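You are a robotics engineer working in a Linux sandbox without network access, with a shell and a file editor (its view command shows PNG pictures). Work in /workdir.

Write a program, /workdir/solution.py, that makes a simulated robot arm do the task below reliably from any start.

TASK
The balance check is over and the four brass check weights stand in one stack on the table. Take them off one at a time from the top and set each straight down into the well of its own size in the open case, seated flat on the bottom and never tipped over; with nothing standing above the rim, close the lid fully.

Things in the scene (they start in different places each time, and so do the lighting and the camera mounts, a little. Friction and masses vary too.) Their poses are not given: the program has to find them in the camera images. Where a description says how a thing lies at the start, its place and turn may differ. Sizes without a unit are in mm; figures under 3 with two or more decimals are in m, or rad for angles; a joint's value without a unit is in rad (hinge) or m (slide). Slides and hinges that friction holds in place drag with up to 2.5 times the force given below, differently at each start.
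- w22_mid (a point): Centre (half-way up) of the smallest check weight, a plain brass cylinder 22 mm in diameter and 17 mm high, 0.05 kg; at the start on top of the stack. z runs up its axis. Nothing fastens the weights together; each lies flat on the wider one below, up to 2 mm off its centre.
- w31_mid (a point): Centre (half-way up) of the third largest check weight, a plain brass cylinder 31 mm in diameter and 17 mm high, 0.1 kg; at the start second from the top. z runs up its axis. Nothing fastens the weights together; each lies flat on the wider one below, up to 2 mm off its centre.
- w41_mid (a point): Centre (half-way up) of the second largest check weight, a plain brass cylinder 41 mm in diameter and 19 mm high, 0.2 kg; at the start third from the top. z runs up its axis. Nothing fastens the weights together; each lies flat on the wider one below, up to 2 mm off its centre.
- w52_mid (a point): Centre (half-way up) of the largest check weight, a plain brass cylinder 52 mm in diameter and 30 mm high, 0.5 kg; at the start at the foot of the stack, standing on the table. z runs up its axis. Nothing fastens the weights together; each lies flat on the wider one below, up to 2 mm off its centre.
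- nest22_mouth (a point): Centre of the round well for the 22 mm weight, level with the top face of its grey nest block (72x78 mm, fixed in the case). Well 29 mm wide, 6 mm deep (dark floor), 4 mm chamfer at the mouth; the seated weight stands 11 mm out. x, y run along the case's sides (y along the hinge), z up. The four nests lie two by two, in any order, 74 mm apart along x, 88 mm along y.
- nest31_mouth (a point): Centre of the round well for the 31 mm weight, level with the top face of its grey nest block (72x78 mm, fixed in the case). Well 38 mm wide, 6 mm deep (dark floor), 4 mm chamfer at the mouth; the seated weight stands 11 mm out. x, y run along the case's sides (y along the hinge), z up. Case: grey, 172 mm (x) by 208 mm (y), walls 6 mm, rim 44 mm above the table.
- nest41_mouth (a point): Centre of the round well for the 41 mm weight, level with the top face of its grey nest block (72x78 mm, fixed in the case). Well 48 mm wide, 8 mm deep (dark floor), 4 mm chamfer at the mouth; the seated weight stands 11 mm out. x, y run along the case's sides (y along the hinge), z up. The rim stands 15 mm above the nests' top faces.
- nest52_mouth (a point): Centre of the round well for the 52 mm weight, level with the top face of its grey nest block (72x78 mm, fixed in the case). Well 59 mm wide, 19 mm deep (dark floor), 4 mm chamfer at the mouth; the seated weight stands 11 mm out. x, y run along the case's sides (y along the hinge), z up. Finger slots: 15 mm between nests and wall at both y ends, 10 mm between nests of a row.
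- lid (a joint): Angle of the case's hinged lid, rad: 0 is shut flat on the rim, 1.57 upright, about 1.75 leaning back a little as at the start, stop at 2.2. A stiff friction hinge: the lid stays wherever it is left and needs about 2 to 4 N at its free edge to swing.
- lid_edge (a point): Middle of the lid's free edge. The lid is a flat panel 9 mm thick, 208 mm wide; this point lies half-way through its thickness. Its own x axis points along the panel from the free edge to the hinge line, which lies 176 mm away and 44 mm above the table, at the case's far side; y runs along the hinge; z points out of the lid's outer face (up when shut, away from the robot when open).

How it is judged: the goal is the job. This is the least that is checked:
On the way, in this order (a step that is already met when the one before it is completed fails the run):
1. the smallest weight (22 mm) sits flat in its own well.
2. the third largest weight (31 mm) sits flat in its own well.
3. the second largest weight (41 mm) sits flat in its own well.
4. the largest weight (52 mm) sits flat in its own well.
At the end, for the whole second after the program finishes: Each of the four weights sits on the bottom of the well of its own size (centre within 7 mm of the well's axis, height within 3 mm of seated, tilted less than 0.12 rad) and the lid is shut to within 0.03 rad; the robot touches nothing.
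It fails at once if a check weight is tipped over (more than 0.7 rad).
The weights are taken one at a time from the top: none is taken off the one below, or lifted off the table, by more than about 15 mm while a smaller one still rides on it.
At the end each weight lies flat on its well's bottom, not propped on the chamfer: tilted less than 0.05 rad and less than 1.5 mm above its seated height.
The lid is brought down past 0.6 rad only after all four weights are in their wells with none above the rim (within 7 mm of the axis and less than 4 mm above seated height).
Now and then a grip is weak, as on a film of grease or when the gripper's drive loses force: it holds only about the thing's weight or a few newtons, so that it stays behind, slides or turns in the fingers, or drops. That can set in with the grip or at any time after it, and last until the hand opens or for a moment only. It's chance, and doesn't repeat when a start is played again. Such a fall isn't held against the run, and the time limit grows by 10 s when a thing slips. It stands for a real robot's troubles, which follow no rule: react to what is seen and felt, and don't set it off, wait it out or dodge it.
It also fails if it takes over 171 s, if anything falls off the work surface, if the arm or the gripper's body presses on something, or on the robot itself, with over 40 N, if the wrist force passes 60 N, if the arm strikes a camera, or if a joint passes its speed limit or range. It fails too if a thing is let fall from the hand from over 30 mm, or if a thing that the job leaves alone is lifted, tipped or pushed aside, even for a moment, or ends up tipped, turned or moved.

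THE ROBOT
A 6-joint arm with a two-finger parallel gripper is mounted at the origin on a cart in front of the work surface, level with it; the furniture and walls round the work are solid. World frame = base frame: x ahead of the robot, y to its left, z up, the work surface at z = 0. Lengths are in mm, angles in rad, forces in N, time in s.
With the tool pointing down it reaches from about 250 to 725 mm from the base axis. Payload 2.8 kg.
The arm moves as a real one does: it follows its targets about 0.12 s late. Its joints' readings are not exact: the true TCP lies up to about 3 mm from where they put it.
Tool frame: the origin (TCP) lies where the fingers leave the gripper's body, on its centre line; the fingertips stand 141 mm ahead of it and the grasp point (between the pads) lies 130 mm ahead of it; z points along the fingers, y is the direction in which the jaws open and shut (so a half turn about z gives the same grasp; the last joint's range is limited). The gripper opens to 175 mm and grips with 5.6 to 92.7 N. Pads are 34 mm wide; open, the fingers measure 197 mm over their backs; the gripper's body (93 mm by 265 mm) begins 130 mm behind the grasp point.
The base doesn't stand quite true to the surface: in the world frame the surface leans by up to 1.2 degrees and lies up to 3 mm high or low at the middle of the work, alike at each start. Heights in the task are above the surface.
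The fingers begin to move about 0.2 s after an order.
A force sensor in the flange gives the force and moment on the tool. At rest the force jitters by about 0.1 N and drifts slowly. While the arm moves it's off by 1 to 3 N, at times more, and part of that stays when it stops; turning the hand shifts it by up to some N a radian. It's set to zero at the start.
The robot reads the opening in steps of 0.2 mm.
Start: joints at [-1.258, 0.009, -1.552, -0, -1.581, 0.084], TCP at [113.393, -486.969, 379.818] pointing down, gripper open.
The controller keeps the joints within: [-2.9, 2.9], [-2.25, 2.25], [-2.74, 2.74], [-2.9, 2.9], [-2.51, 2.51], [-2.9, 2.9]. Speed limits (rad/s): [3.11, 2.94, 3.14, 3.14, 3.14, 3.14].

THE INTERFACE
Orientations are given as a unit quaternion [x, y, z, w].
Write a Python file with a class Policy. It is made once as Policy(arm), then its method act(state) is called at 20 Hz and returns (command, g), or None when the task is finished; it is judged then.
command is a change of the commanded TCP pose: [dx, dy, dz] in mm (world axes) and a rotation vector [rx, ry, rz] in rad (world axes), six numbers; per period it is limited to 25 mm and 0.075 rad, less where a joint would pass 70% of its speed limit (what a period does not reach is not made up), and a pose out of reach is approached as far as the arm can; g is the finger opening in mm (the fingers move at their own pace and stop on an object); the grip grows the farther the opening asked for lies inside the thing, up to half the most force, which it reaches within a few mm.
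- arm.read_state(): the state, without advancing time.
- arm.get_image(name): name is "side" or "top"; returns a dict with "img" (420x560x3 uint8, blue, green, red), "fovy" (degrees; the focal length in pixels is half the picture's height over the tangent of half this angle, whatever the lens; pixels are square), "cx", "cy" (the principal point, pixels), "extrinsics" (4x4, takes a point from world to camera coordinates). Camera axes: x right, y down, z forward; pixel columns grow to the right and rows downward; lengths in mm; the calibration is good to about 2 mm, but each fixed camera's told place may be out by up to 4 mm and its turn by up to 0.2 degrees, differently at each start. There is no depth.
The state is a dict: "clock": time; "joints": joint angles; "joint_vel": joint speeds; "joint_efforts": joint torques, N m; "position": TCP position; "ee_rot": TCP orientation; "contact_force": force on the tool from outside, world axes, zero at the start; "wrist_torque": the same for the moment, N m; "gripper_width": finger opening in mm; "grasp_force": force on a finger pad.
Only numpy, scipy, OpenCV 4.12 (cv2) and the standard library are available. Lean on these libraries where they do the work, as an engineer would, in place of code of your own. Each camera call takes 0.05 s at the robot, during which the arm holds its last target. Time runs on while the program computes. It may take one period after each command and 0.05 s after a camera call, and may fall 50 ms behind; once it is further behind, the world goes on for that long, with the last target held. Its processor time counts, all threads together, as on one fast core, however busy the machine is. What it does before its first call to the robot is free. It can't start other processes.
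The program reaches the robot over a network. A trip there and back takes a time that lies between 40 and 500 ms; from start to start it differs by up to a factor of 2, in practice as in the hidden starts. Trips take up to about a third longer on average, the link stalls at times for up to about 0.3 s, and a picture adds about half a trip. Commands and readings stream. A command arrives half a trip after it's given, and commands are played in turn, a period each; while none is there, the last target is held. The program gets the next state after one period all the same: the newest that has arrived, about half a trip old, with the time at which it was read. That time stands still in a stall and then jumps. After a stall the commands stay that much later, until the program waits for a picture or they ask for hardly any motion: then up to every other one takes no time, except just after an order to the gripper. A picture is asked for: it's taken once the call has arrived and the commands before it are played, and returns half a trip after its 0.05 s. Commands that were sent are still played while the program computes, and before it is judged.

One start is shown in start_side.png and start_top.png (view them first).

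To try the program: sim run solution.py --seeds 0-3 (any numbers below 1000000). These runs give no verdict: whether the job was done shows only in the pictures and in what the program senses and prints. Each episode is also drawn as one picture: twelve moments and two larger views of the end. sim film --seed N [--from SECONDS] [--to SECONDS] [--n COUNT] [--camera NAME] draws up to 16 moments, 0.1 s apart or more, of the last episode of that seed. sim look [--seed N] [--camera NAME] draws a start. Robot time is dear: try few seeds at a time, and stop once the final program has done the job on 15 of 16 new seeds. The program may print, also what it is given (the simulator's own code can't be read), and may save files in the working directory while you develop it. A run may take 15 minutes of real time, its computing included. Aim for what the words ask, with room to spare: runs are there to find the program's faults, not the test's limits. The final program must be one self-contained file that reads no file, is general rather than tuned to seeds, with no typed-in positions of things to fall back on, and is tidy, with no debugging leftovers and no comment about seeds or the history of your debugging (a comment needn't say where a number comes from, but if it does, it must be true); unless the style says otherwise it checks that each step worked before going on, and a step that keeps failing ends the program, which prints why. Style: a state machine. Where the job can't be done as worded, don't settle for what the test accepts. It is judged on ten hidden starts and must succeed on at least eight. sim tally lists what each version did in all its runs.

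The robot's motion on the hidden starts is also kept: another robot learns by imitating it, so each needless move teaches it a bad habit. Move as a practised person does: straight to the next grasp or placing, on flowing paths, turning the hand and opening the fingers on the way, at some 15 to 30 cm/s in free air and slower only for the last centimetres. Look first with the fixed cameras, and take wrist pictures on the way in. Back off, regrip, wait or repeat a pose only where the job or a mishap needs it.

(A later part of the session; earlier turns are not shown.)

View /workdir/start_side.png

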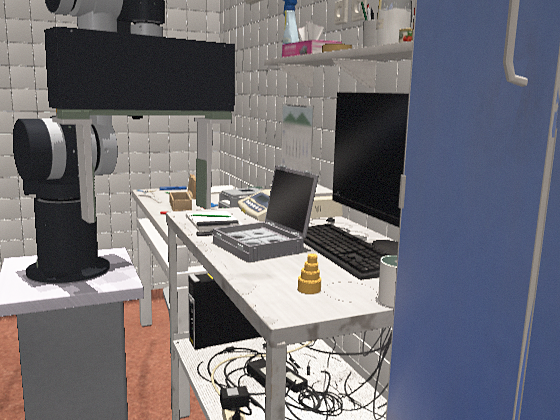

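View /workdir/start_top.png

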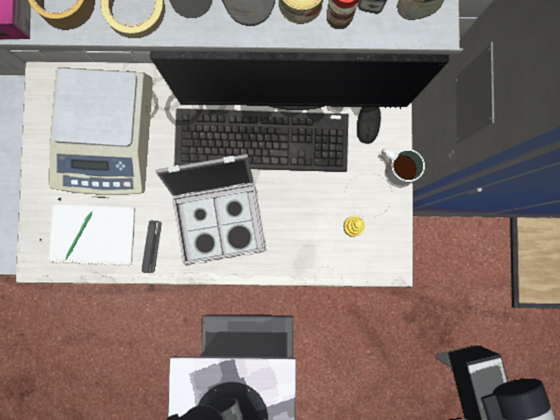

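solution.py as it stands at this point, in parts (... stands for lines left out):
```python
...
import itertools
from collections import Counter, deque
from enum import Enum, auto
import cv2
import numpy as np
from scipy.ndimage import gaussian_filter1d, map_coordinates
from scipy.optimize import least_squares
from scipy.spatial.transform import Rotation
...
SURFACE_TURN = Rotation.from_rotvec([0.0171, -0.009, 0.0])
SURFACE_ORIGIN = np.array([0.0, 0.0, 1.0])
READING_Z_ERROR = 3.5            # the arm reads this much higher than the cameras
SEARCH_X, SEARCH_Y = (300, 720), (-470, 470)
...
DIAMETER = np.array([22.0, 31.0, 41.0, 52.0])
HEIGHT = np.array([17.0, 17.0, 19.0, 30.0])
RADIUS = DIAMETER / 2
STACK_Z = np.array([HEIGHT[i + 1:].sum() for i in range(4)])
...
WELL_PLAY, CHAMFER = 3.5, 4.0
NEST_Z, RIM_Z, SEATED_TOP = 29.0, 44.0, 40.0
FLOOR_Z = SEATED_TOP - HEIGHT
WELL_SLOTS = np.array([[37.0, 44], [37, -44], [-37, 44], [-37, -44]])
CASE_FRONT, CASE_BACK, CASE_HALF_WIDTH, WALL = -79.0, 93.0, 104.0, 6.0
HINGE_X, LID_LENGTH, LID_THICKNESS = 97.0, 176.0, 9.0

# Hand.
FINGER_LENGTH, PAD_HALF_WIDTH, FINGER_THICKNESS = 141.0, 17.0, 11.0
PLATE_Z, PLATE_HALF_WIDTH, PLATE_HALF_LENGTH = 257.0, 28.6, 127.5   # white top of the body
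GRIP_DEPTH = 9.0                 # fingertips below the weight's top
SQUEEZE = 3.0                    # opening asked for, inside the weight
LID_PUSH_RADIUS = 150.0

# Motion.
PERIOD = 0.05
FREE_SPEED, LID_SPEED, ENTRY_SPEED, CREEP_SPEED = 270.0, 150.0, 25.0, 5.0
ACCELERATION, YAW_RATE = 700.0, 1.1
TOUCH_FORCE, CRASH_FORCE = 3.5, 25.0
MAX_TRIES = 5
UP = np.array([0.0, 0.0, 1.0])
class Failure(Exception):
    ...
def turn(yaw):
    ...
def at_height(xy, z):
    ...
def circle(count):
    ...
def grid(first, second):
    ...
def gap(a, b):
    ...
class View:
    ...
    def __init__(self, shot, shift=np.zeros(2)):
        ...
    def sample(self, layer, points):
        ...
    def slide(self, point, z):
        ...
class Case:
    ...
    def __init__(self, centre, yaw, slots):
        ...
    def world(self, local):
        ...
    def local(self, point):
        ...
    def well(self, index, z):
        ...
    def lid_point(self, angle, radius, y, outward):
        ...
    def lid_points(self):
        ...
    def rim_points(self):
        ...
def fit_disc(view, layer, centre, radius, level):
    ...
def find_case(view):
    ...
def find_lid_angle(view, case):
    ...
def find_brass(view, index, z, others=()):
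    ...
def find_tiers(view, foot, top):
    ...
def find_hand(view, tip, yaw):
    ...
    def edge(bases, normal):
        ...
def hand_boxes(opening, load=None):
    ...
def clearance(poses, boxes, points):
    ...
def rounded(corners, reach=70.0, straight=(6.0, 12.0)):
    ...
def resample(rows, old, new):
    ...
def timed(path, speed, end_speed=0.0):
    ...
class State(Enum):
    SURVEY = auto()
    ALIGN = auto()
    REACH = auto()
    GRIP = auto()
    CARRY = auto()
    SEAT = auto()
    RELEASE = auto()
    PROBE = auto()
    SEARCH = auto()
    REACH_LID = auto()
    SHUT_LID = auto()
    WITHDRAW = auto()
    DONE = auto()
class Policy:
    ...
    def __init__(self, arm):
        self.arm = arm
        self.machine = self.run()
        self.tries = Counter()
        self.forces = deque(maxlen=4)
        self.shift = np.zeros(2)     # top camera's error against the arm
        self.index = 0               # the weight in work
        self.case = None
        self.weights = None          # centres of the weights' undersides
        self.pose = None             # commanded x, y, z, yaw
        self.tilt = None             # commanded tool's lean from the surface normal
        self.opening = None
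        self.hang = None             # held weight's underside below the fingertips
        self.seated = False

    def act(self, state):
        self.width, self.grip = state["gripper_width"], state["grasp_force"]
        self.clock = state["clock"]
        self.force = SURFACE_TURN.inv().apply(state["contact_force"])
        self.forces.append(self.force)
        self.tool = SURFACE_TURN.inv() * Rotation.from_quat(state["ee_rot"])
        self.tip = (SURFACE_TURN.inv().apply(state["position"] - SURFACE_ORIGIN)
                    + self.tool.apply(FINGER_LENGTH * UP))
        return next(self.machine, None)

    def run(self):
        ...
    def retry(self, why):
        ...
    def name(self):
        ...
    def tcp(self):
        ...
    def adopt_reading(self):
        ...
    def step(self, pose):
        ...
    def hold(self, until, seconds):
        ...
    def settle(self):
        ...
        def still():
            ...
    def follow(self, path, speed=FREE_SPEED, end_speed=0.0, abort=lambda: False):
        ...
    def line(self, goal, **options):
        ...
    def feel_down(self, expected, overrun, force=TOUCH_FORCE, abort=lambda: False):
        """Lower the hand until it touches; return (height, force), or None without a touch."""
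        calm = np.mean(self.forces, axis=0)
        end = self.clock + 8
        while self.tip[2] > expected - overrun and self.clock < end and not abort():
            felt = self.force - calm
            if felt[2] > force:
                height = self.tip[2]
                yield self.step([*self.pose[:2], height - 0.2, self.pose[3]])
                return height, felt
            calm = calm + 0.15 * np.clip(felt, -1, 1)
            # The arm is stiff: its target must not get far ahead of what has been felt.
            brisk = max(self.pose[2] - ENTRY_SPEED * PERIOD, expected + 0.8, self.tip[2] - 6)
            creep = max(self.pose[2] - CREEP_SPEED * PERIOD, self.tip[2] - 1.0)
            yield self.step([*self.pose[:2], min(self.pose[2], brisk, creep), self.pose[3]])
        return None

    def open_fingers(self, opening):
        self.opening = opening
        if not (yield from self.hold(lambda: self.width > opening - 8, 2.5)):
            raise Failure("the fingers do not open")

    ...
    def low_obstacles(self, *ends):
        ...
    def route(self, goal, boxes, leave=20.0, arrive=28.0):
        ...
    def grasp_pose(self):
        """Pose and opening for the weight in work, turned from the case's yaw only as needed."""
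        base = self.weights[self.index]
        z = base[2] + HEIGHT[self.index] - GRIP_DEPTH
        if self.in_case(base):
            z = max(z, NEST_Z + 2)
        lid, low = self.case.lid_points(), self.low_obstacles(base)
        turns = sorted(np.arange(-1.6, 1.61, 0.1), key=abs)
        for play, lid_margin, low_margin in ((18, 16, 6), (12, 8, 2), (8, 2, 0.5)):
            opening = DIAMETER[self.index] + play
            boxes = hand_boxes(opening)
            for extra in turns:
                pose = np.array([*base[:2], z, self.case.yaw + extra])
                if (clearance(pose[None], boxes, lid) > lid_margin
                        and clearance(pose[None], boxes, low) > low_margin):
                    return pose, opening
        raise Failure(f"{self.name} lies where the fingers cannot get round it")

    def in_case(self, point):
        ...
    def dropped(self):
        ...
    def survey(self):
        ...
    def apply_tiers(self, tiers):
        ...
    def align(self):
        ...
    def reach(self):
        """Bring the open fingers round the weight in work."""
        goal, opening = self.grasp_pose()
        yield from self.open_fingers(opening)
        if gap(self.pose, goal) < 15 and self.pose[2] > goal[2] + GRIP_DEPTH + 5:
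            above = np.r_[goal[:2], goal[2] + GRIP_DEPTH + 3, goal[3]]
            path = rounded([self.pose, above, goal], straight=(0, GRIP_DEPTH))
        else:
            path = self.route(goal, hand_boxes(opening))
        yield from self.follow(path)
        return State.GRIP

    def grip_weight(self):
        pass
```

```bash
cd /workdir; python3 - <<'E'
s=open('solution.py').read()
s=s[:s.index('    def grip_weight')]
s=s.replace("self.width, self.grip =","self.width, self.pad_force =")
s+='''    def grip(self):
        """Close on the weight and check that it is the right one that is held."""
        wide, self.opening = self.opening, DIAMETER[self.index] - SQUEEZE
        firm = yield from self.hold(lambda: self.pad_force > FIRM_GRIP, 1.5)
        if firm and abs(self.width - DIAMETER[self.index]) < 3:
            self.hang = self.tip[2] - self.weights[self.index, 2]
            return State.CARRY
        self.retry(f"no firm grip on {self.name}")
        between = abs(self.width - DIAMETER[self.index]) < 1.5
        yield from self.open_fingers(wide)
        return State.GRIP if between else State.SEARCH

    def carry(self):
        """Take the weight to just above the mouth of its well."""
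        goal = np.r_[self.case.well(self.index, NEST_Z + 2 + self.hang), self.case.yaw]
        boxes = hand_boxes(DIAMETER[self.index], (RADIUS[self.index], self.hang))
        path = self.route(goal, boxes)
        if (yield from self.follow(path, end_speed=ENTRY_SPEED, abort=self.dropped)):
            return State.SEAT
        self.retry(f"{self.name} slipped out")
        return State.SEARCH

    def seat(self):
        """Lower the weight until it touches; the height tells whether that is the bottom."""
        expected = FLOOR_Z[self.index] + self.hang + self.z_error
        height = yield from self.feel_down(expected, 4, abort=self.dropped)
        self.seated = height is not None and abs(height - expected) < SEAT_TOLERANCE
        if self.seated:
            self.z_error += 0.5 * (height - expected)
        return State.RELEASE

    def release(self):
        following = min(self.index + 1, 3)
        yield from self.open_fingers(DIAMETER[following] + FINGER_PLAY)
        return self.next_job() if self.seated else State.PROBE

    def next_job(self):
        self.weights[self.index] = self.case.well(self.index, FLOOR_Z[self.index])
        if self.index == 3:
            return State.REACH_LID
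        self.index += 1
        return State.REACH

    def probe(self):
        """After a doubtful landing, feel the height of the weight's top with shut fingers."""
        self.retry(f"{self.name} did not land as expected")
        yield from self.line(self.case.well(self.index, RIM_Z + HEIGHT[self.index]))
        self.opening = 0.0
        yield from self.hold(lambda: self.width < 3, 2.0)
        expected = SEATED_TOP + self.z_error
        height = yield from self.feel_down(expected, 3)
        if height is None or abs(height - expected) > SEAT_TOLERANCE:
            return State.SEARCH
        yield from self.line(self.pose[:3] + 5 * UP)
        return self.next_job()

    def search(self):
        """Find a weight that was lost: on the stack still, or else wherever it fell."""
        base = self.weights[self.index]
        if self.index < 3 and gap(base, self.weights[3]) < 12 and gap(self.pose, base) < 40:
            clear = max(self.pose[2], base[2] + HEIGHT[self.index] + 18)
            yield from self.line([*self.pose[:2], clear])
            yield from self.settle()
            tiers = find_tiers(View(self.arm.get_image("side")), self.weights[3], self.index)
            if tiers[self.index] is not None and tiers[self.index + 1] is not None:
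                self.apply_tiers(tiers)
                return State.REACH
        goal = np.array([LOOK_X, self.pose[1], 110, self.case.yaw])
        yield from self.follow(self.route(goal, hand_boxes(self.opening), leave=0, arrive=0))
        yield from self.settle()
        others = [(w + HEIGHT[i] * UP, RADIUS[i]) for i, w in enumerate(self.weights) if i != self.index]
        top = View(self.arm.get_image("top"), self.shift)
        found = find_brass(top, self.index, NEST_Z, others)
        if found is not None:
            z = self.support(found)
            self.weights[self.index] = at_height(top.slide(found, z + 0.7 * HEIGHT[self.index]), z)
            return State.REACH
        if self.index < 3:
            tiers = find_tiers(View(self.arm.get_image("side")), self.weights[3], self.index)
            if tiers[self.index] is not None:
                self.weights[self.index] = self.weights[self.index + 1] + HEIGHT[self.index + 1] * UP
                self.apply_tiers(tiers)
                return State.REACH
        self.retry(f"{self.name} is not to be seen")
        return State.SEARCH

    def support(self, point):
        """Height of what the weight in work stands on at a place."""
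        for i in range(self.index, 4):
            if gap(point, self.case.well(i, 0)) < RADIUS[i] + WELL_PLAY + 2 - RADIUS[self.index]:
                return FLOOR_Z[i]
        return NEST_Z if self.in_case(point) else 0.0

    def lid_pose(self, angle, y):
        """Hand pose at which the fingertips' near edge bears on the lid's outer face."""
        edge = self.case.lid_point(angle, LID_PUSH_RADIUS, y, LID_THICKNESS)
        return np.r_[edge[:2] + PAD_HALF_WIDTH * turn(self.case.yaw)[:, 0], edge[2], self.case.yaw]

    def reach_lid(self):
        """Go over the lid's free edge and down behind it."""
        case = self.case
        self.lid_y = min((-40, 40), key=lambda y: np.linalg.norm(case.world([HINGE_X, y, 0])))
        edge = case.lid_point(case.lid_angle, LID_LENGTH, self.lid_y, LID_THICKNESS)
        x, over = case.local(edge)[0], edge[2] + 24
        behind = x + PAD_HALF_WIDTH + 13
        corners = [[*case.local(self.pose), 110], [x - 55, self.lid_y, over],
                   [behind, self.lid_y, over], [behind, self.lid_y, RIM_Z + LID_PUSH_RADIUS + 6]]
        poses = [np.r_[case.world(corner), case.yaw] for corner in corners]
        yield from self.follow(rounded([self.pose, *poses], straight=(15, 8)))
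        return State.SHUT_LID

    def shut_lid(self):
        """Draw the lid upright, swing it down and press until it meets the rim."""
        arc = [self.lid_pose(angle, self.lid_y) for angle in np.linspace(np.pi / 2, 0.03, 240)]
        path = np.vstack([rounded([self.pose, arc[0], arc[10]], straight=(0, 0))[:-1], arc[10:]])
        yield from self.follow(path, LID_SPEED, ENTRY_SPEED)
        expected = RIM_Z + LID_THICKNESS + self.z_error
        while True:
            height = yield from self.feel_down(expected, 4, force=6)
            if height is None:
                raise Failure("the lid is not under the fingers")
            if height < expected + 2:
                return State.WITHDRAW
            if self.force[2] > CRASH_FORCE:
                raise Failure("something keeps the lid from shutting")
            self.retry("the lid stops short of the rim")

    def withdraw(self):
        yield from self.line(self.pose[:3] + 45 * UP)
        yield from self.settle()
        return State.DONE
'''
s=s.replace("                return height, felt","                return height").replace("return (height, force), or None","return that height, or None")
s=s.replace("LID_PUSH_RADIUS = 150.0","FINGER_PLAY = 18.0               # opening beyond the weight on the way in and out\nFIRM_GRIP = 10.0                 # N\nSEAT_TOLERANCE = 1.2\nLID_PUSH_RADIUS = 150.0\nLOOK_X = 295.0                   # with the hand drawn back to here the table is in full view")
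s=s.replace("((18, 16, 6),","((FINGER_PLAY, 16, 6),")
s=s.replace("        self.seated = False\n","        self.seated = False\n        self.z_error = 0.0           # how much higher than expected the case is felt\n        self.lid_y = None            # where along the hinge the lid is pushed\n")
s=s.replace('''        yield from self.open_fingers(opening)
        if gap''','''        self.opening = opening
        if gap''')
open('solution.py','w').write(s)
E
cat > dev_tail.py <<'E'

import pickle, time, os
np.set_printoptions(suppress=True,precision=2,linewidth=200)
_P=Policy
class Rec:
    def __init__(s,arm): s.arm=arm; s.pics=[]
    def get_image(s,n):
        d=s.arm.get_image(n); s.pics.append((n,d,s.arm.read_state())); return d
class Policy(_P):
    def __init__(s,arm):
        super().__init__(Rec(arm)); s.log=[]; s.cur=''
        for st in State:
            if st is not State.DONE: s.wrap(st.name.lower())
    def wrap(s,n):
        f=getattr(s,n)
        def g():
            s.cur=n; t=s.clock
            r=yield from f()
            if n=='survey': print('case',s.case.centre,round(s.case.yaw,2),round(s.case.lid_angle,2),'stack',s.weights[3,:2],(s.weights[:3,:2]-s.weights[3,:2]).ravel())
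            if n=='align': print('shift',s.shift)
            if n=='search': print('search ->',r.name,s.weights[s.index])
            if n=='grip' and os.environ.get('V',VERB): print('  grip t=%.1f w %.1f f %.1f hang %s dyaw %.2f'%(s.clock,s.width,s.pad_force,np.round(s.hang or 0,2),s.pose[3]-s.case.yaw))
            return r
        setattr(s,n,g)
    def feel_down(s,expected,*a,**k):
        t=s.clock
        r=yield from super().feel_down(expected,*a,**k)
        if VERB or r is None or abs(r-expected)>.7: print('  touch %s t=%.1f (%.1f s) d=%s zerr %.2f w %.1f f %.1f'%(s.cur,s.clock,s.clock-t,None if r is None else round(r-expected,2),s.z_error,s.width,s.pad_force))
        return r
    def reach_lid(s):
        if CHECK:
            goal=np.array([LOOK_X,s.pose[1],110,s.case.yaw]); back=s.pose.copy(); back[2]=60
            yield from s.follow(s.route(goal,hand_boxes(s.opening),leave=0,arrive=0)); yield from s.settle()
            v=View(s.arm.get_image('top'),s.shift); s.arm.get_image('side')
            print('resid',[ (fit_disc(v,-v.brass,s.case.well(i,38),RADIUS[i],.5)[0]-s.case.well(i,38))[:2].round(1).tolist() for i in range(4)])
            yield from s.follow(s.route(back,hand_boxes(s.opening),leave=0))
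        return (yield from super().reach_lid())
    def act(s,st):
        c=super().act(st)
        s.log.append(np.r_[s.clock,s.pose,s.tip,s.force,s.width,s.pad_force,s.opening,State[s.cur.upper()].value,s.index])
        if c is None or len(s.log)%40==0: pickle.dump((np.array(s.log),s.arm.pics),open('data/run_%d.pkl'%s.id,'wb'))
        if c is None: print('id',s.id)
        return c
    id=int(time.time()*1000)%10**7
E
cat > mk.sh <<'E'
(cat solution.py; echo "VERB=${1:-1}; CHECK=${2:-0}"; cat dev_tail.py; cat ${3:-/dev/null}) > dev.py
E
sh mk.sh 1 1; sim run dev.py --seeds 0-1
```

```text
seed 0: ran (33.52 s, 0.09 s of it while the program computed)
  peaks (forces smoothed over 0.04 s; joint_speed as a share of its limit): {'wrist_N': 17.13, 'joint_speed': 0.37}
  printed:
    case [483.63  76.34] -0.2 1.7 stack [ 544.87 -157.43] [ 0.32 -0.16 -0.19  0.1  -1.55  0.76]
    shift [-5.34 -1.51]
      grip t=4.3 w 20.7 f 46.4 hang 6.9 dyaw 0.50
      touch seat t=6.5 (0.7 s) d=-0.03 zerr 0.00 w 20.7 f 46.4
      grip t=8.9 w 29.7 f 46.4 hang 8.04 dyaw 0.50
      touch seat t=11.4 (0.7 s) d=0.01 zerr -0.02 w 29.7 f 46.4
      grip t=14.1 w 39.8 f 46.4 hang 9.97 dyaw 0.50
      touch seat t=16.6 (0.8 s) d=-0.01 zerr -0.01 w 39.8 f 46.4
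      grip t=19.3 w 50.9 f 46.4 hang 20.67 dyaw 0.60
      touch seat t=22.1 (1.2 s) d=0.06 zerr -0.01 w 50.9 f 46.4
    resid [[0.3, 0.1], [0.5, 0.1], [-0.3, 0.4], [-0.6, 0.1]]
      touch shut_lid t=31.3 (1.1 s) d=-0.16 zerr 0.02 w 70.0 f 6.2
    id 3048079
seed 1: ran (34.23 s, 0.1 s of it while the program computed)
  peaks (forces smoothed over 0.04 s; joint_speed as a share of its limit): {'wrist_N': 14.39, 'joint_speed': 0.41}
  printed:
    case [ 488.39 -269.18] 0.18 1.71 stack [567.65 -31.85] [-1.74  0.78 -2.    0.9  -1.87  0.84]
    shift [ 1.12 -6.82]
      grip t=4.8 w 20.7 f 46.0 hang 6.59 dyaw -0.60
      touch seat t=7.2 (0.7 s) d=0.13 zerr 0.00 w 20.7 f 46.4
      grip t=10.1 w 29.9 f 45.7 hang 7.62 dyaw -0.60
      touch seat t=12.3 (0.7 s) d=-0.01 zerr 0.07 w 29.7 f 46.4
      grip t=14.9 w 39.8 f 46.6 hang 9.94 dyaw -0.60
      touch seat t=17.5 (0.8 s) d=0.02 zerr 0.06 w 39.8 f 46.4
      grip t=20.3 w 50.9 f 45.0 hang 20.68 dyaw -0.70
      touch seat t=23.3 (1.3 s) d=-0.01 zerr 0.07 w 50.9 f 46.4
    resid [[0.9, -0.6], [0.3, -1.1], [0.4, -0.8], [-0.3, -0.8]]
      touch shut_lid t=31.9 (0.9 s) d=-0.03 zerr 0.06 w 70.0 f 5.0
    id 3048079
seed 0 drawn, picture: /workdir/pics/film_21_0.png
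seed 1 drawn, picture: /workdir/pics/film_21_1.png
2 run
```

View /workdir/pics/film_21_1.png

```bash
cd /workdir; cat > lg.py <<'E'
import pickle,sys,numpy as np,glob,os
np.set_printoptions(suppress=True,precision=1,linewidth=200,floatmode='fixed')
L,p=pickle.load(open('data/run_%s.pkl'%sys.argv[1],'rb'))
a,b=map(float,sys.argv[2:4]);k=int(sys.argv[4]) if len(sys.argv)>4 else 1
for l in L[(L[:,0]>=a)&(L[:,0]<=b)][::k]: print('%.2f'%l[0],l[1:4],'%.2f'%l[4],l[5:8],l[8:11],l[11:14],int(l[14]),int(l[15]))
E
python3 lg.py 3048079 3.3 8.2; python3 lg.py 3048079 27.5 33 2
```

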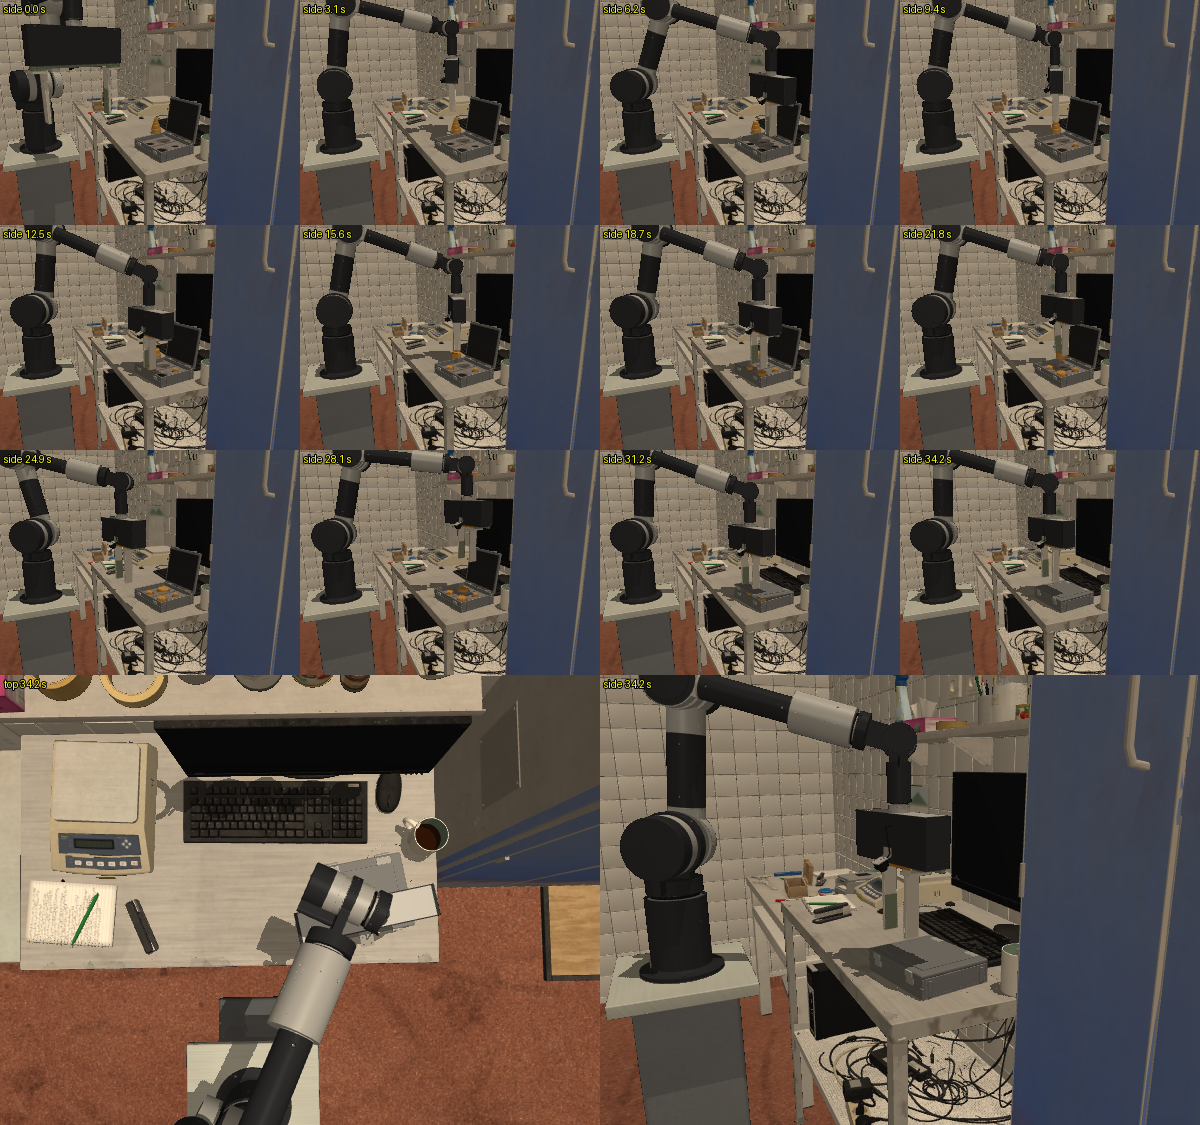

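```text
3.31 [565.9 -31.1  98.0] -0.42 [562.6 -31.6 113.8] [2.5 5.8 0.0] [40.0  0.0 40.0] 2 0
3.36 [565.9 -31.1  98.0] -0.42 [564.4 -30.7 110.6] [ 1.4  5.2 -0.4] [40.0  0.0 40.0] 2 0
3.41 [565.9 -31.1  98.0] -0.42 [566.1 -30.7 107.8] [3.3 3.8 1.0] [40.0  0.0 40.0] 2 0
3.46 [565.9 -31.1  98.0] -0.42 [566.7 -30.7 104.7] [2.5 3.8 0.6] [40.0  0.0 40.0] 2 0
3.51 [565.9 -31.1  98.0] -0.42 [566.4 -30.8 102.0] [ 1.9  4.9 -0.9] [40.0  0.0 40.0] 2 0
3.56 [565.9 -31.1  98.0] -0.42 [566.0 -30.8 100.4] [ 2.2  4.4 -0.9] [40.0  0.0 40.0] 2 0
3.61 [565.9 -31.1  98.0] -0.42 [566.0 -30.8  99.7] [ 2.3  4.7 -0.4] [40.0  0.0 40.0] 2 0
3.67 [565.9 -31.1  98.0] -0.42 [566.2 -30.8  99.5] [ 2.2  4.6 -0.0] [40.0  0.0 40.0] 2 0
3.71 [566.3 -31.2  98.7] -0.42 [566.3 -30.8  99.5] [ 2.5  4.6 -0.5] [40.0  0.0 40.0] 3 0
3.93 [566.4 -32.3  96.7] -0.42 [566.3 -30.8  99.0] [2.0 4.8 0.1] [40.0  0.0 40.0] 3 0
3.98 [566.6 -34.0  93.3] -0.42 [566.2 -30.8  98.9] [1.9 4.7 0.1] [40.0  0.0 40.0] 3 0
4.03 [566.9 -36.2  88.5] -0.42 [566.4 -30.8  98.8] [1.8 4.5 0.3] [40.0  0.0 40.0] 3 0
4.08 [567.0 -37.7  84.4] -0.42 [566.6 -31.0  98.1] [2.0 4.8 0.6] [40.0  0.0 40.0] 3 0
4.12 [567.0 -37.9  80.9] -0.42 [566.8 -31.2  96.9] [2.0 4.5 0.9] [40.0  0.0 40.0] 3 0
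4.17 [567.0 -37.9  77.1] -0.42 [567.1 -32.2  94.5] [2.2 5.0 1.4] [40.0  0.0 40.0] 3 0
4.22 [567.0 -37.9  74.9] -0.42 [567.2 -33.8  90.9] [2.5 4.5 0.4] [40.0  0.0 40.0] 3 0
4.28 [567.0 -37.9  74.0] -0.42 [567.0 -35.7  86.6] [2.7 4.3 0.2] [40.0  0.0 40.0] 3 0
4.33 [567.0 -37.9  74.0] -0.42 [566.7 -37.1  82.3] [1.6 3.9 0.0] [40.0  0.0 19.0] 4 0
4.38 [567.0 -37.9  74.0] -0.42 [566.4 -37.9  77.8] [ 2.1  4.6 -0.4] [40.0  0.0 19.0] 4 0
4.42 [567.0 -37.9  74.0] -0.42 [566.2 -38.1  75.6] [ 2.3  3.5 -0.6] [40.0  0.0 19.0] 4 0
4.47 [567.0 -37.9  74.0] -0.42 [566.0 -38.2  73.3] [ 2.0  3.8 -0.6] [40.0  0.0 19.0] 4 0
4.53 [567.0 -37.9  74.0] -0.42 [566.1 -38.2  72.6] [ 2.1  4.2 -0.6] [40.0  0.0 19.0] 4 0
4.58 [567.0 -37.9  74.0] -0.42 [566.4 -38.3  72.6] [2.4 4.3 0.3] [40.0  0.0 19.0] 4 0
4.62 [567.0 -37.9  74.0] -0.42 [566.4 -38.3  72.6] [2.3 4.1 0.3] [38.2  0.0 19.0] 4 0
4.67 [567.0 -37.9  74.0] -0.42 [566.5 -38.3  72.6] [2.0 4.0 0.1] [29.9  0.0 19.0] 4 0
4.73 [567.0 -37.9  74.0] -0.42 [566.4 -38.3  72.6] [2.0 3.3 0.4] [22.1  0.5 19.0] 4 0
4.78 [567.0 -37.9  74.9] -0.42 [566.4 -38.3  72.6] [2.1 4.4 0.7] [20.7 46.0 19.0] 5 0
4.83 [567.0 -37.9  77.4] -0.42 [566.4 -38.3  72.6] [2.3 4.5 0.2] [20.7 46.4 19.0] 5 0
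4.88 [567.0 -38.0  81.0] -0.42 [566.4 -38.3  72.6] [2.0 4.2 0.1] [20.7 46.3 19.0] 5 0
4.93 [566.5 -39.4  83.7] -0.42 [566.4 -38.3  72.6] [2.0 4.4 0.5] [20.7 46.3 19.0] 5 0
4.97 [565.5 -42.6  86.0] -0.41 [566.5 -38.3  72.6] [2.0 4.1 0.3] [20.7 46.3 19.0] 5 0
5.03 [563.8 -47.9  87.8] -0.40 [566.4 -38.3  73.0] [ 2.7  4.4 -1.4] [20.7 46.4 19.0] 5 0
5.08 [561.5 -54.9  88.9] -0.38 [566.0 -38.4  74.8] [ 1.7  4.8 -1.7] [20.7 46.3 19.0] 5 0
5.12 [558.7 -63.6  89.4] -0.37 [565.7 -39.0  77.1] [ 2.5  5.5 -0.7] [20.7 46.3 19.0] 5 0
5.17 [555.4 -73.9  89.4] -0.34 [565.5 -41.2  80.9] [ 2.4  5.5 -0.7] [20.7 46.3 19.0] 5 0
5.23 [551.5 -85.9  88.9] -0.32 [564.7 -45.7  84.4] [ 2.0  7.4 -1.5] [20.7 46.3 19.0] 5 0
5.27 [547.4 -98.5  87.9] -0.29 [564.3 -49.5  86.3] [ 2.7  6.6 -0.8] [20.7 46.3 19.0] 5 0
5.33 [ 543.4 -111.1   86.7] -0.27 [562.8 -59.4  89.1] [2.3 6.0 0.1] [20.7 46.3 19.0] 5 0
5.38 [ 539.4 -123.8   85.5] -0.24 [559.9 -68.9  89.8] [ 2.6  5.7 -0.7] [20.7 46.3 19.0] 5 0
5.42 [ 535.9 -136.5   84.2] -0.21 [557.3 -76.1  89.7] [ 3.0  5.7 -1.1] [20.7 46.3 19.0] 5 0
5.48 [ 532.9 -149.4   82.9] -0.19 [551.1 -91.9  88.9] [ 2.4  6.1 -0.2] [20.7 46.3 19.0] 5 0
5.53 [ 530.4 -162.4   81.5] -0.16 [ 546.2 -104.4   87.9] [ 2.6  5.7 -0.1] [20.7 46.3 19.0] 5 0
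5.58 [ 528.5 -175.5   80.2] -0.13 [ 542.8 -115.0   86.9] [ 2.5  5.4 -0.4] [20.7 46.3 19.0] 5 0
5.62 [ 527.0 -188.6   78.8] -0.10 [ 539.0 -127.9   85.7] [ 1.3  6.1 -0.5] [20.7 46.3 19.0] 5 0
5.68 [ 526.2 -201.8   77.5] -0.07 [ 535.3 -143.1   85.1] [ 1.7  5.9 -1.3] [20.7 46.3 19.0] 5 0
5.72 [ 525.8 -214.9   76.1] -0.04 [ 532.9 -153.9   84.6] [2.1 6.4 0.1] [20.7 46.3 19.0] 5 0
5.78 [ 526.1 -228.2   74.7] -0.01 [ 529.7 -166.7   83.1] [ 1.0  7.0 -1.0] [20.7 46.3 19.0] 5 0
5.82 [ 526.9 -241.3   73.3] 0.02 [ 527.6 -177.5   81.8] [ 0.8  6.6 -1.3] [20.7 46.3 19.0] 5 0
5.88 [ 528.1 -254.5   71.8] 0.05 [ 525.9 -192.8   80.2] [ 1.3  6.6 -0.6] [20.7 46.3 19.0] 5 0
5.92 [ 529.4 -267.6   70.0] 0.08 [ 525.2 -206.0   78.8] [ 0.6  7.2 -1.7] [20.7 46.3 19.0] 5 0
5.98 [ 530.6 -279.8   67.7] 0.10 [ 525.1 -221.4   77.2] [-0.4  5.7 -0.9] [20.7 46.3 19.0] 5 0
6.03 [ 531.6 -290.2   65.2] 0.13 [ 525.6 -232.5   76.1] [ 1.6  6.3 -0.4] [20.7 46.3 19.0] 5 0
6.08 [ 532.4 -298.8   62.4] 0.15 [ 526.8 -245.8   74.7] [1.5 6.0 0.8] [20.7 46.3 19.0] 5 0
6.13 [ 533.1 -305.4   59.2] 0.16 [ 528.5 -261.2   72.7] [ 2.1  7.2 -0.6] [20.7 46.3 19.0] 5 0
6.18 [ 533.5 -309.9   55.8] 0.17 [ 529.8 -273.8   70.6] [ 1.8  6.3 -0.2] [20.7 46.3 19.0] 5 0
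6.22 [ 533.7 -312.2   52.3] 0.18 [ 530.6 -283.4   68.5] [ 1.6  7.0 -0.1] [20.7 46.3 19.0] 5 0
6.28 [ 533.8 -312.7   48.4] 0.18 [ 531.0 -294.7   65.1] [ 1.4  6.1 -0.6] [20.7 46.3 19.0] 5 0
6.33 [ 533.8 -312.7   43.5] 0.18 [ 531.1 -301.2   62.4] [ 1.0  5.8 -0.9] [20.7 46.3 19.0] 5 0
6.38 [ 533.8 -312.7   39.7] 0.18 [ 531.5 -307.3   58.9] [ 0.6  6.0 -0.5] [20.7 46.3 19.0] 5 0
6.43 [ 533.8 -312.7   37.6] 0.18 [ 531.8 -311.8   54.7] [ 1.9  6.6 -0.1] [20.7 46.3 19.0] 5 0
6.48 [ 533.8 -312.7   37.6] 0.18 [ 532.3 -313.6   50.9] [ 0.9  6.4 -2.2] [20.7 46.3 19.0] 6 0
6.53 [ 533.8 -312.7   37.6] 0.18 [ 533.5 -314.4   48.1] [ 2.1  6.7 -0.2] [20.7 46.3 19.0] 6 0
6.58 [ 533.8 -312.7   37.6] 0.18 [ 534.3 -315.0   44.0] [ 1.5  7.0 -0.2] [20.7 46.3 19.0] 6 0
6.62 [ 533.8 -312.7   36.3] 0.18 [ 534.0 -314.8   41.4] [ 1.9  7.3 -0.8] [20.7 46.3 19.0] 6 0
6.67 [ 533.8 -312.7   35.1] 0.18 [ 533.4 -314.6   39.2] [ 0.9  7.1 -1.2] [20.7 46.3 19.0] 6 0
6.72 [ 533.8 -312.7   33.8] 0.18 [ 533.1 -314.5   38.2] [ 1.1  6.8 -0.5] [20.7 46.3 19.0] 6 0
6.78 [ 533.8 -312.7   32.6] 0.18 [ 533.3 -314.6   38.0] [ 1.2  7.2 -0.0] [20.7 46.3 19.0] 6 0
6.83 [ 533.8 -312.7   31.6] 0.18 [ 533.6 -314.8   37.6] [1.3 7.6 0.3] [20.7 46.3 19.0] 6 0
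6.88 [ 533.8 -312.7   30.7] 0.18 [ 533.8 -314.9   36.7] [1.5 7.2 0.1] [20.7 46.3 19.0] 6 0
6.92 [ 533.8 -312.7   30.4] 0.18 [ 533.7 -314.7   35.3] [ 1.6  7.5 -0.2] [20.7 46.3 19.0] 6 0
6.97 [ 533.8 -312.7   30.4] 0.18 [ 533.5 -314.4   33.8] [1.3 7.4 0.0] [20.7 46.3 19.0] 6 0
7.03 [ 533.8 -312.7   30.4] 0.18 [ 533.3 -314.3   32.2] [ 1.2  6.8 -0.3] [20.7 46.3 19.0] 6 0
7.08 [ 533.8 -312.7   30.1] 0.18 [ 533.2 -314.0   30.8] [ 1.1  6.7 -0.3] [20.7 46.3 19.0] 6 0
7.12 [ 533.8 -312.7   29.9] 0.18 [ 533.2 -313.8   30.1] [ 0.9  7.0 -0.1] [20.7 46.3 19.0] 6 0
7.17 [ 533.8 -312.7   29.5] 0.18 [ 533.2 -313.7   29.7] [1.0 6.8 3.7] [20.7 46.3 19.0] 6 0
7.22 [ 533.8 -312.7   29.5] 0.18 [ 533.4 -313.6   29.7] [0.2 6.5 5.0] [20.7 46.4 49.0] 7 0
7.28 [ 533.8 -312.7   29.5] 0.18 [ 533.5 -313.6   29.7] [0.2 6.6 5.0] [20.7 46.4 49.0] 7 0
7.33 [ 533.8 -312.7   29.5] 0.18 [ 533.7 -313.6   29.7] [-0.0  6.9  5.3] [20.7 46.4 49.0] 7 0
7.38 [ 533.8 -312.7   29.5] 0.18 [ 533.9 -313.7   29.7] [0.1 6.9 5.6] [20.7 46.4 49.0] 7 0
7.42 [ 533.8 -312.7   29.5] 0.18 [ 534.1 -313.6   29.7] [-0.6  6.8  7.9] [20.7 46.4 49.0] 7 0
7.47 [ 533.8 -312.7   29.5] 0.18 [ 534.0 -313.6   29.7] [-0.5  6.7  8.5] [20.7 46.4 49.0] 7 0
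7.53 [ 533.8 -312.7   29.5] 0.18 [ 534.1 -313.7   29.7] [0.5 6.6 1.7] [21.7  1.0 49.0] 7 0
7.58 [ 533.8 -312.7   29.5] 0.18 [ 534.1 -313.5   29.1] [1.0 6.8 0.2] [30.8  0.0 49.0] 7 0
7.62 [ 533.8 -312.7   29.5] 0.18 [ 533.8 -313.4   28.8] [ 1.4  7.3 -0.3] [40.0  0.0 49.0] 7 0
7.67 [ 533.8 -312.7   30.5] 0.18 [ 533.8 -313.4   28.6] [1.8 6.4 3.0] [45.2  1.1 49.0] 3 1
7.73 [ 533.8 -312.7   33.0] 0.18 [ 534.2 -313.6   28.7] [2.2 1.4 7.7] [48.0  4.6 49.0] 3 1
7.78 [ 533.7 -312.6   37.2] 0.18 [ 534.3 -313.7   28.6] [2.1 3.7 5.3] [48.6  2.2 49.0] 3 1
7.83 [ 533.3 -311.1   41.6] 0.18 [ 534.3 -313.7   28.7] [2.4 2.7 5.7] [48.8  2.5 49.0] 3 1
7.88 [ 532.1 -307.8   45.8] 0.17 [ 534.3 -313.7   28.7] [2.5 1.9 5.6] [49.0  2.6 49.0] 3 1
7.93 [ 530.4 -302.7   49.7] 0.16 [ 534.2 -313.6   28.7] [3.8 6.1 0.7] [49.0  0.1 49.0] 3 1
7.97 [ 528.1 -295.8   53.1] 0.14 [ 532.8 -312.7   29.3] [ 2.3  7.2 -1.0] [49.0  0.0 49.0] 3 1
8.02 [ 525.2 -287.0   56.2] 0.12 [ 531.5 -311.6   31.3] [ 1.2  7.0 -1.2] [49.0  0.0 49.0] 3 1
8.08 [ 521.7 -276.6   58.9] 0.09 [ 531.3 -309.6   37.6] [ 1.3  5.7 -0.5] [49.0  0.0 49.0] 3 1
8.12 [ 517.7 -264.9   61.1] 0.07 [ 531.7 -307.3   42.5] [3.1 5.3 0.2] [49.0  0.0 49.0] 3 1
8.18 [ 513.8 -253.3   62.8] 0.04 [ 531.0 -302.5   47.8] [2.3 5.1 1.1] [49.0  0.0 49.0] 3 1
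27.55 [ 522.4 -225.8  114.6] 0.18 [ 517.9 -226.7   60.6] [ 1.2  6.8 -0.3] [70.0  0.0 70.0] 10 3
27.64 [ 528.1 -225.3  140.8] 0.18 [ 516.5 -226.1   64.0] [ 1.6  7.5 -3.2] [70.0  0.0 70.0] 10 3
27.75 [ 535.1 -224.8  166.4] 0.18 [ 517.0 -226.1   79.9] [ 0.5  7.8 -1.7] [70.0  0.0 70.0] 10 3
27.83 [ 541.8 -224.2  187.8] 0.18 [ 519.6 -226.4   98.0] [ 1.0  7.1 -0.8] [70.0  0.0 70.0] 10 3
27.95 [ 550.1 -223.3  206.4] 0.18 [ 525.6 -226.3  127.7] [ 0.9  6.4 -0.7] [70.0  0.0 70.0] 10 3
28.05 [ 559.6 -222.0  220.8] 0.18 [ 532.7 -226.0  155.2] [1.5 7.1 0.0] [70.0  0.0 70.0] 10 3
28.15 [ 570.7 -220.3  231.5] 0.18 [ 540.2 -225.6  180.2] [1.5 8.0 0.7] [70.0  0.0 70.0] 10 3
28.24 [ 582.6 -218.4  238.0] 0.18 [ 546.9 -225.0  198.7] [1.2 7.3 1.2] [70.0  0.0 70.0] 10 3
28.34 [ 597.7 -215.7  240.9] 0.18 [ 555.6 -223.9  215.2] [1.7 6.9 0.6] [70.0  0.0 70.0] 10 3
28.44 [ 614.2 -212.7  239.6] 0.18 [ 565.7 -222.4  227.9] [1.0 6.8 0.5] [70.0  0.0 70.0] 10 3
28.54 [ 627.7 -210.3  234.6] 0.18 [ 577.2 -220.6  236.7] [1.0 5.8 0.8] [70.0  0.0 70.0] 10 3
28.64 [ 636.4 -208.7  226.1] 0.18 [ 590.5 -218.3  241.8] [0.4 6.0 0.9] [70.0  0.0 70.0] 10 3
28.74 [ 640.6 -207.9  213.7] 0.18 [ 606.3 -215.5  242.8] [0.8 7.0 1.1] [70.0  0.0 70.0] 10 3
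28.85 [ 641.0 -207.9  203.5] 0.18 [ 622.7 -212.5  238.8] [1.8 6.9 1.1] [70.0  0.0 70.0] 10 3
28.94 [ 641.0 -207.9  200.0] 0.18 [ 631.7 -210.1  231.7] [1.7 7.3 1.7] [70.0  0.0 70.0] 10 3
29.05 [ 637.6 -208.5  199.5] 0.18 [ 638.4 -208.7  220.0] [3.1 7.3 0.6] [70.0  0.0 70.0] 11 3
29.13 [ 627.6 -210.3  197.9] 0.18 [ 640.8 -208.5  210.6] [ 1.9  7.1 -0.2] [70.0  0.0 70.0] 11 3
29.25 [ 613.2 -212.9  195.9] 0.18 [ 640.1 -208.3  201.4] [ 0.8  7.4 -0.7] [70.0  0.0 70.0] 11 3
29.35 [ 598.7 -215.5  194.4] 0.18 [ 638.9 -208.1  197.7] [ 2.5  6.5 -0.0] [70.0  0.0 70.0] 11 3
29.45 [ 584.0 -218.2  193.9] 0.18 [ 632.5 -207.9  195.2] [3.2 7.5 0.2] [70.0  0.0 70.0] 11 3
29.55 [ 569.5 -220.8  192.1] 0.18 [ 621.2 -209.9  194.2] [5.9 8.3 3.1] [70.0  1.7 70.0] 11 3
29.65 [ 555.2 -223.4  188.9] 0.18 [ 606.7 -212.6  193.7] [4.5 7.8 2.3] [70.0  1.5 70.0] 11 3
29.74 [ 541.4 -225.9  184.2] 0.18 [ 593.3 -215.1  193.2] [4.4 8.8 2.7] [70.0  1.6 70.0] 11 3
29.85 [ 528.0 -228.4  178.2] 0.18 [ 577.5 -218.1  192.1] [4.8 8.3 3.4] [70.0  1.6 70.0] 11 3
29.95 [ 515.3 -230.7  170.9] 0.18 [ 563.1 -220.8  189.6] [4.8 8.4 3.1] [70.0  1.5 70.0] 11 3
30.05 [ 503.3 -232.8  162.3] 0.18 [ 548.9 -223.4  185.7] [2.7 8.2 4.4] [70.0  1.5 70.0] 11 3
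30.13 [ 492.3 -234.8  152.5] 0.18 [ 537.5 -225.5  181.3] [3.5 8.4 3.0] [70.0  1.4 70.0] 11 3
30.25 [ 482.2 -236.7  141.7] 0.18 [ 522.1 -228.4  173.5] [1.9 8.3 4.5] [70.0  1.4 70.0] 11 3
30.34 [ 473.3 -238.3  130.0] 0.18 [ 510.6 -230.5  166.2] [2.7 7.7 3.8] [70.0  1.3 70.0] 11 3
30.44 [ 465.5 -239.7  117.4] 0.18 [ 499.0 -232.6  157.1] [2.6 8.0 4.2] [70.0  1.3 70.0] 11 3
30.54 [ 459.0 -240.9  104.1] 0.18 [ 488.2 -234.6  146.8] [1.1 7.0 3.5] [70.0  1.3 70.0] 11 3
30.64 [ 453.8 -241.8   90.2] 0.18 [ 478.5 -236.4  135.6] [0.6 8.0 4.2] [70.0  1.2 70.0] 11 3
30.75 [ 450.0 -242.5   75.8] 0.18 [ 469.3 -238.1  122.4] [-0.6  7.6  3.6] [70.0  1.2 70.0] 11 3
30.84 [ 447.9 -242.9   63.4] 0.18 [ 462.7 -239.3  110.4] [0.1 7.6 3.4] [70.0  1.1 70.0] 11 3
30.94 [ 447.3 -243.0   57.5] 0.18 [ 456.7 -240.4   96.8] [-0.2  7.4  2.6] [70.0  1.1 70.0] 11 3
31.04 [ 447.3 -243.0   57.5] 0.18 [ 452.5 -241.7   83.5] [0.2 8.8 2.4] [70.0  1.0 70.0] 11 3
31.14 [ 447.3 -243.0   57.5] 0.18 [ 449.8 -242.9   70.8] [0.9 8.8 1.2] [70.0  1.0 70.0] 11 3
31.23 [ 447.3 -243.0   56.2] 0.18 [ 448.1 -243.6   61.4] [2.3 8.2 0.9] [70.0  0.9 70.0] 11 3
31.35 [ 447.3 -243.0   53.9] 0.18 [ 447.3 -243.9   57.2] [2.0 8.1 1.4] [70.0  0.8 70.0] 11 3
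31.44 [ 447.3 -243.0   53.9] 0.18 [ 447.3 -244.0   56.8] [0.5 8.2 2.7] [70.0  0.9 70.0] 11 3
31.54 [ 447.3 -243.0   53.9] 0.18 [ 447.2 -244.1   54.9] [0.3 7.2 1.9] [70.0  0.9 70.0] 11 3
31.65 [ 447.3 -243.0   53.4] 0.18 [ 447.1 -244.1   53.3] [-0.2  6.8  2.4] [70.0  1.0 70.0] 11 3
31.74 [ 447.3 -243.0   52.9] 0.18 [ 447.1 -244.1   53.2] [-0.5  6.1  2.5] [70.0  1.1 70.0] 11 3
31.84 [ 447.3 -243.0   52.4] 0.18 [ 447.1 -244.0   53.1] [-1.4  6.0  6.1] [70.0  2.7 70.0] 11 3
31.93 [ 447.3 -243.0   53.7] 0.18 [ 447.1 -244.0   53.0] [-2.0  6.6 10.3] [70.0  5.0 70.0] 12 3
32.04 [ 447.3 -243.0   59.5] 0.18 [ 447.2 -244.0   53.0] [-2.7  6.9 14.5] [70.0  7.0 70.0] 12 3
32.15 [ 447.3 -243.0   71.4] 0.18 [ 447.1 -244.0   52.9] [-2.9  7.0 14.4] [70.0  7.0 70.0] 12 3
32.25 [ 447.3 -243.0   85.9] 0.18 [ 446.9 -243.7   53.4] [ 1.6  7.0 -1.2] [70.0  0.0 70.0] 12 3
32.35 [ 447.3 -243.0   94.9] 0.18 [ 445.1 -242.4   60.7] [-0.0  7.5 -1.5] [70.0  0.0 70.0] 12 3
32.44 [ 447.3 -243.0   97.8] 0.18 [ 446.3 -242.8   74.8] [ 1.4  7.5 -0.5] [70.0  0.0 70.0] 12 3
32.54 [ 447.3 -243.0   97.8] 0.18 [ 448.1 -243.6   89.1] [1.6 7.0 1.3] [70.0  0.0 70.0] 12 3
32.64 [ 447.3 -243.0   97.8] 0.18 [ 448.4 -243.7   95.9] [2.0 7.3 0.6] [70.0  0.0 70.0] 12 3
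32.75 [ 447.3 -243.0   97.8] 0.18 [ 447.6 -243.3   96.8] [0.8 6.7 0.2] [70.0  0.0 70.0] 12 3
32.85 [ 447.3 -243.0   97.8] 0.18 [ 447.3 -243.2   96.8] [ 1.1  7.0 -0.2] [70.0  0.0 70.0] 12 3
```

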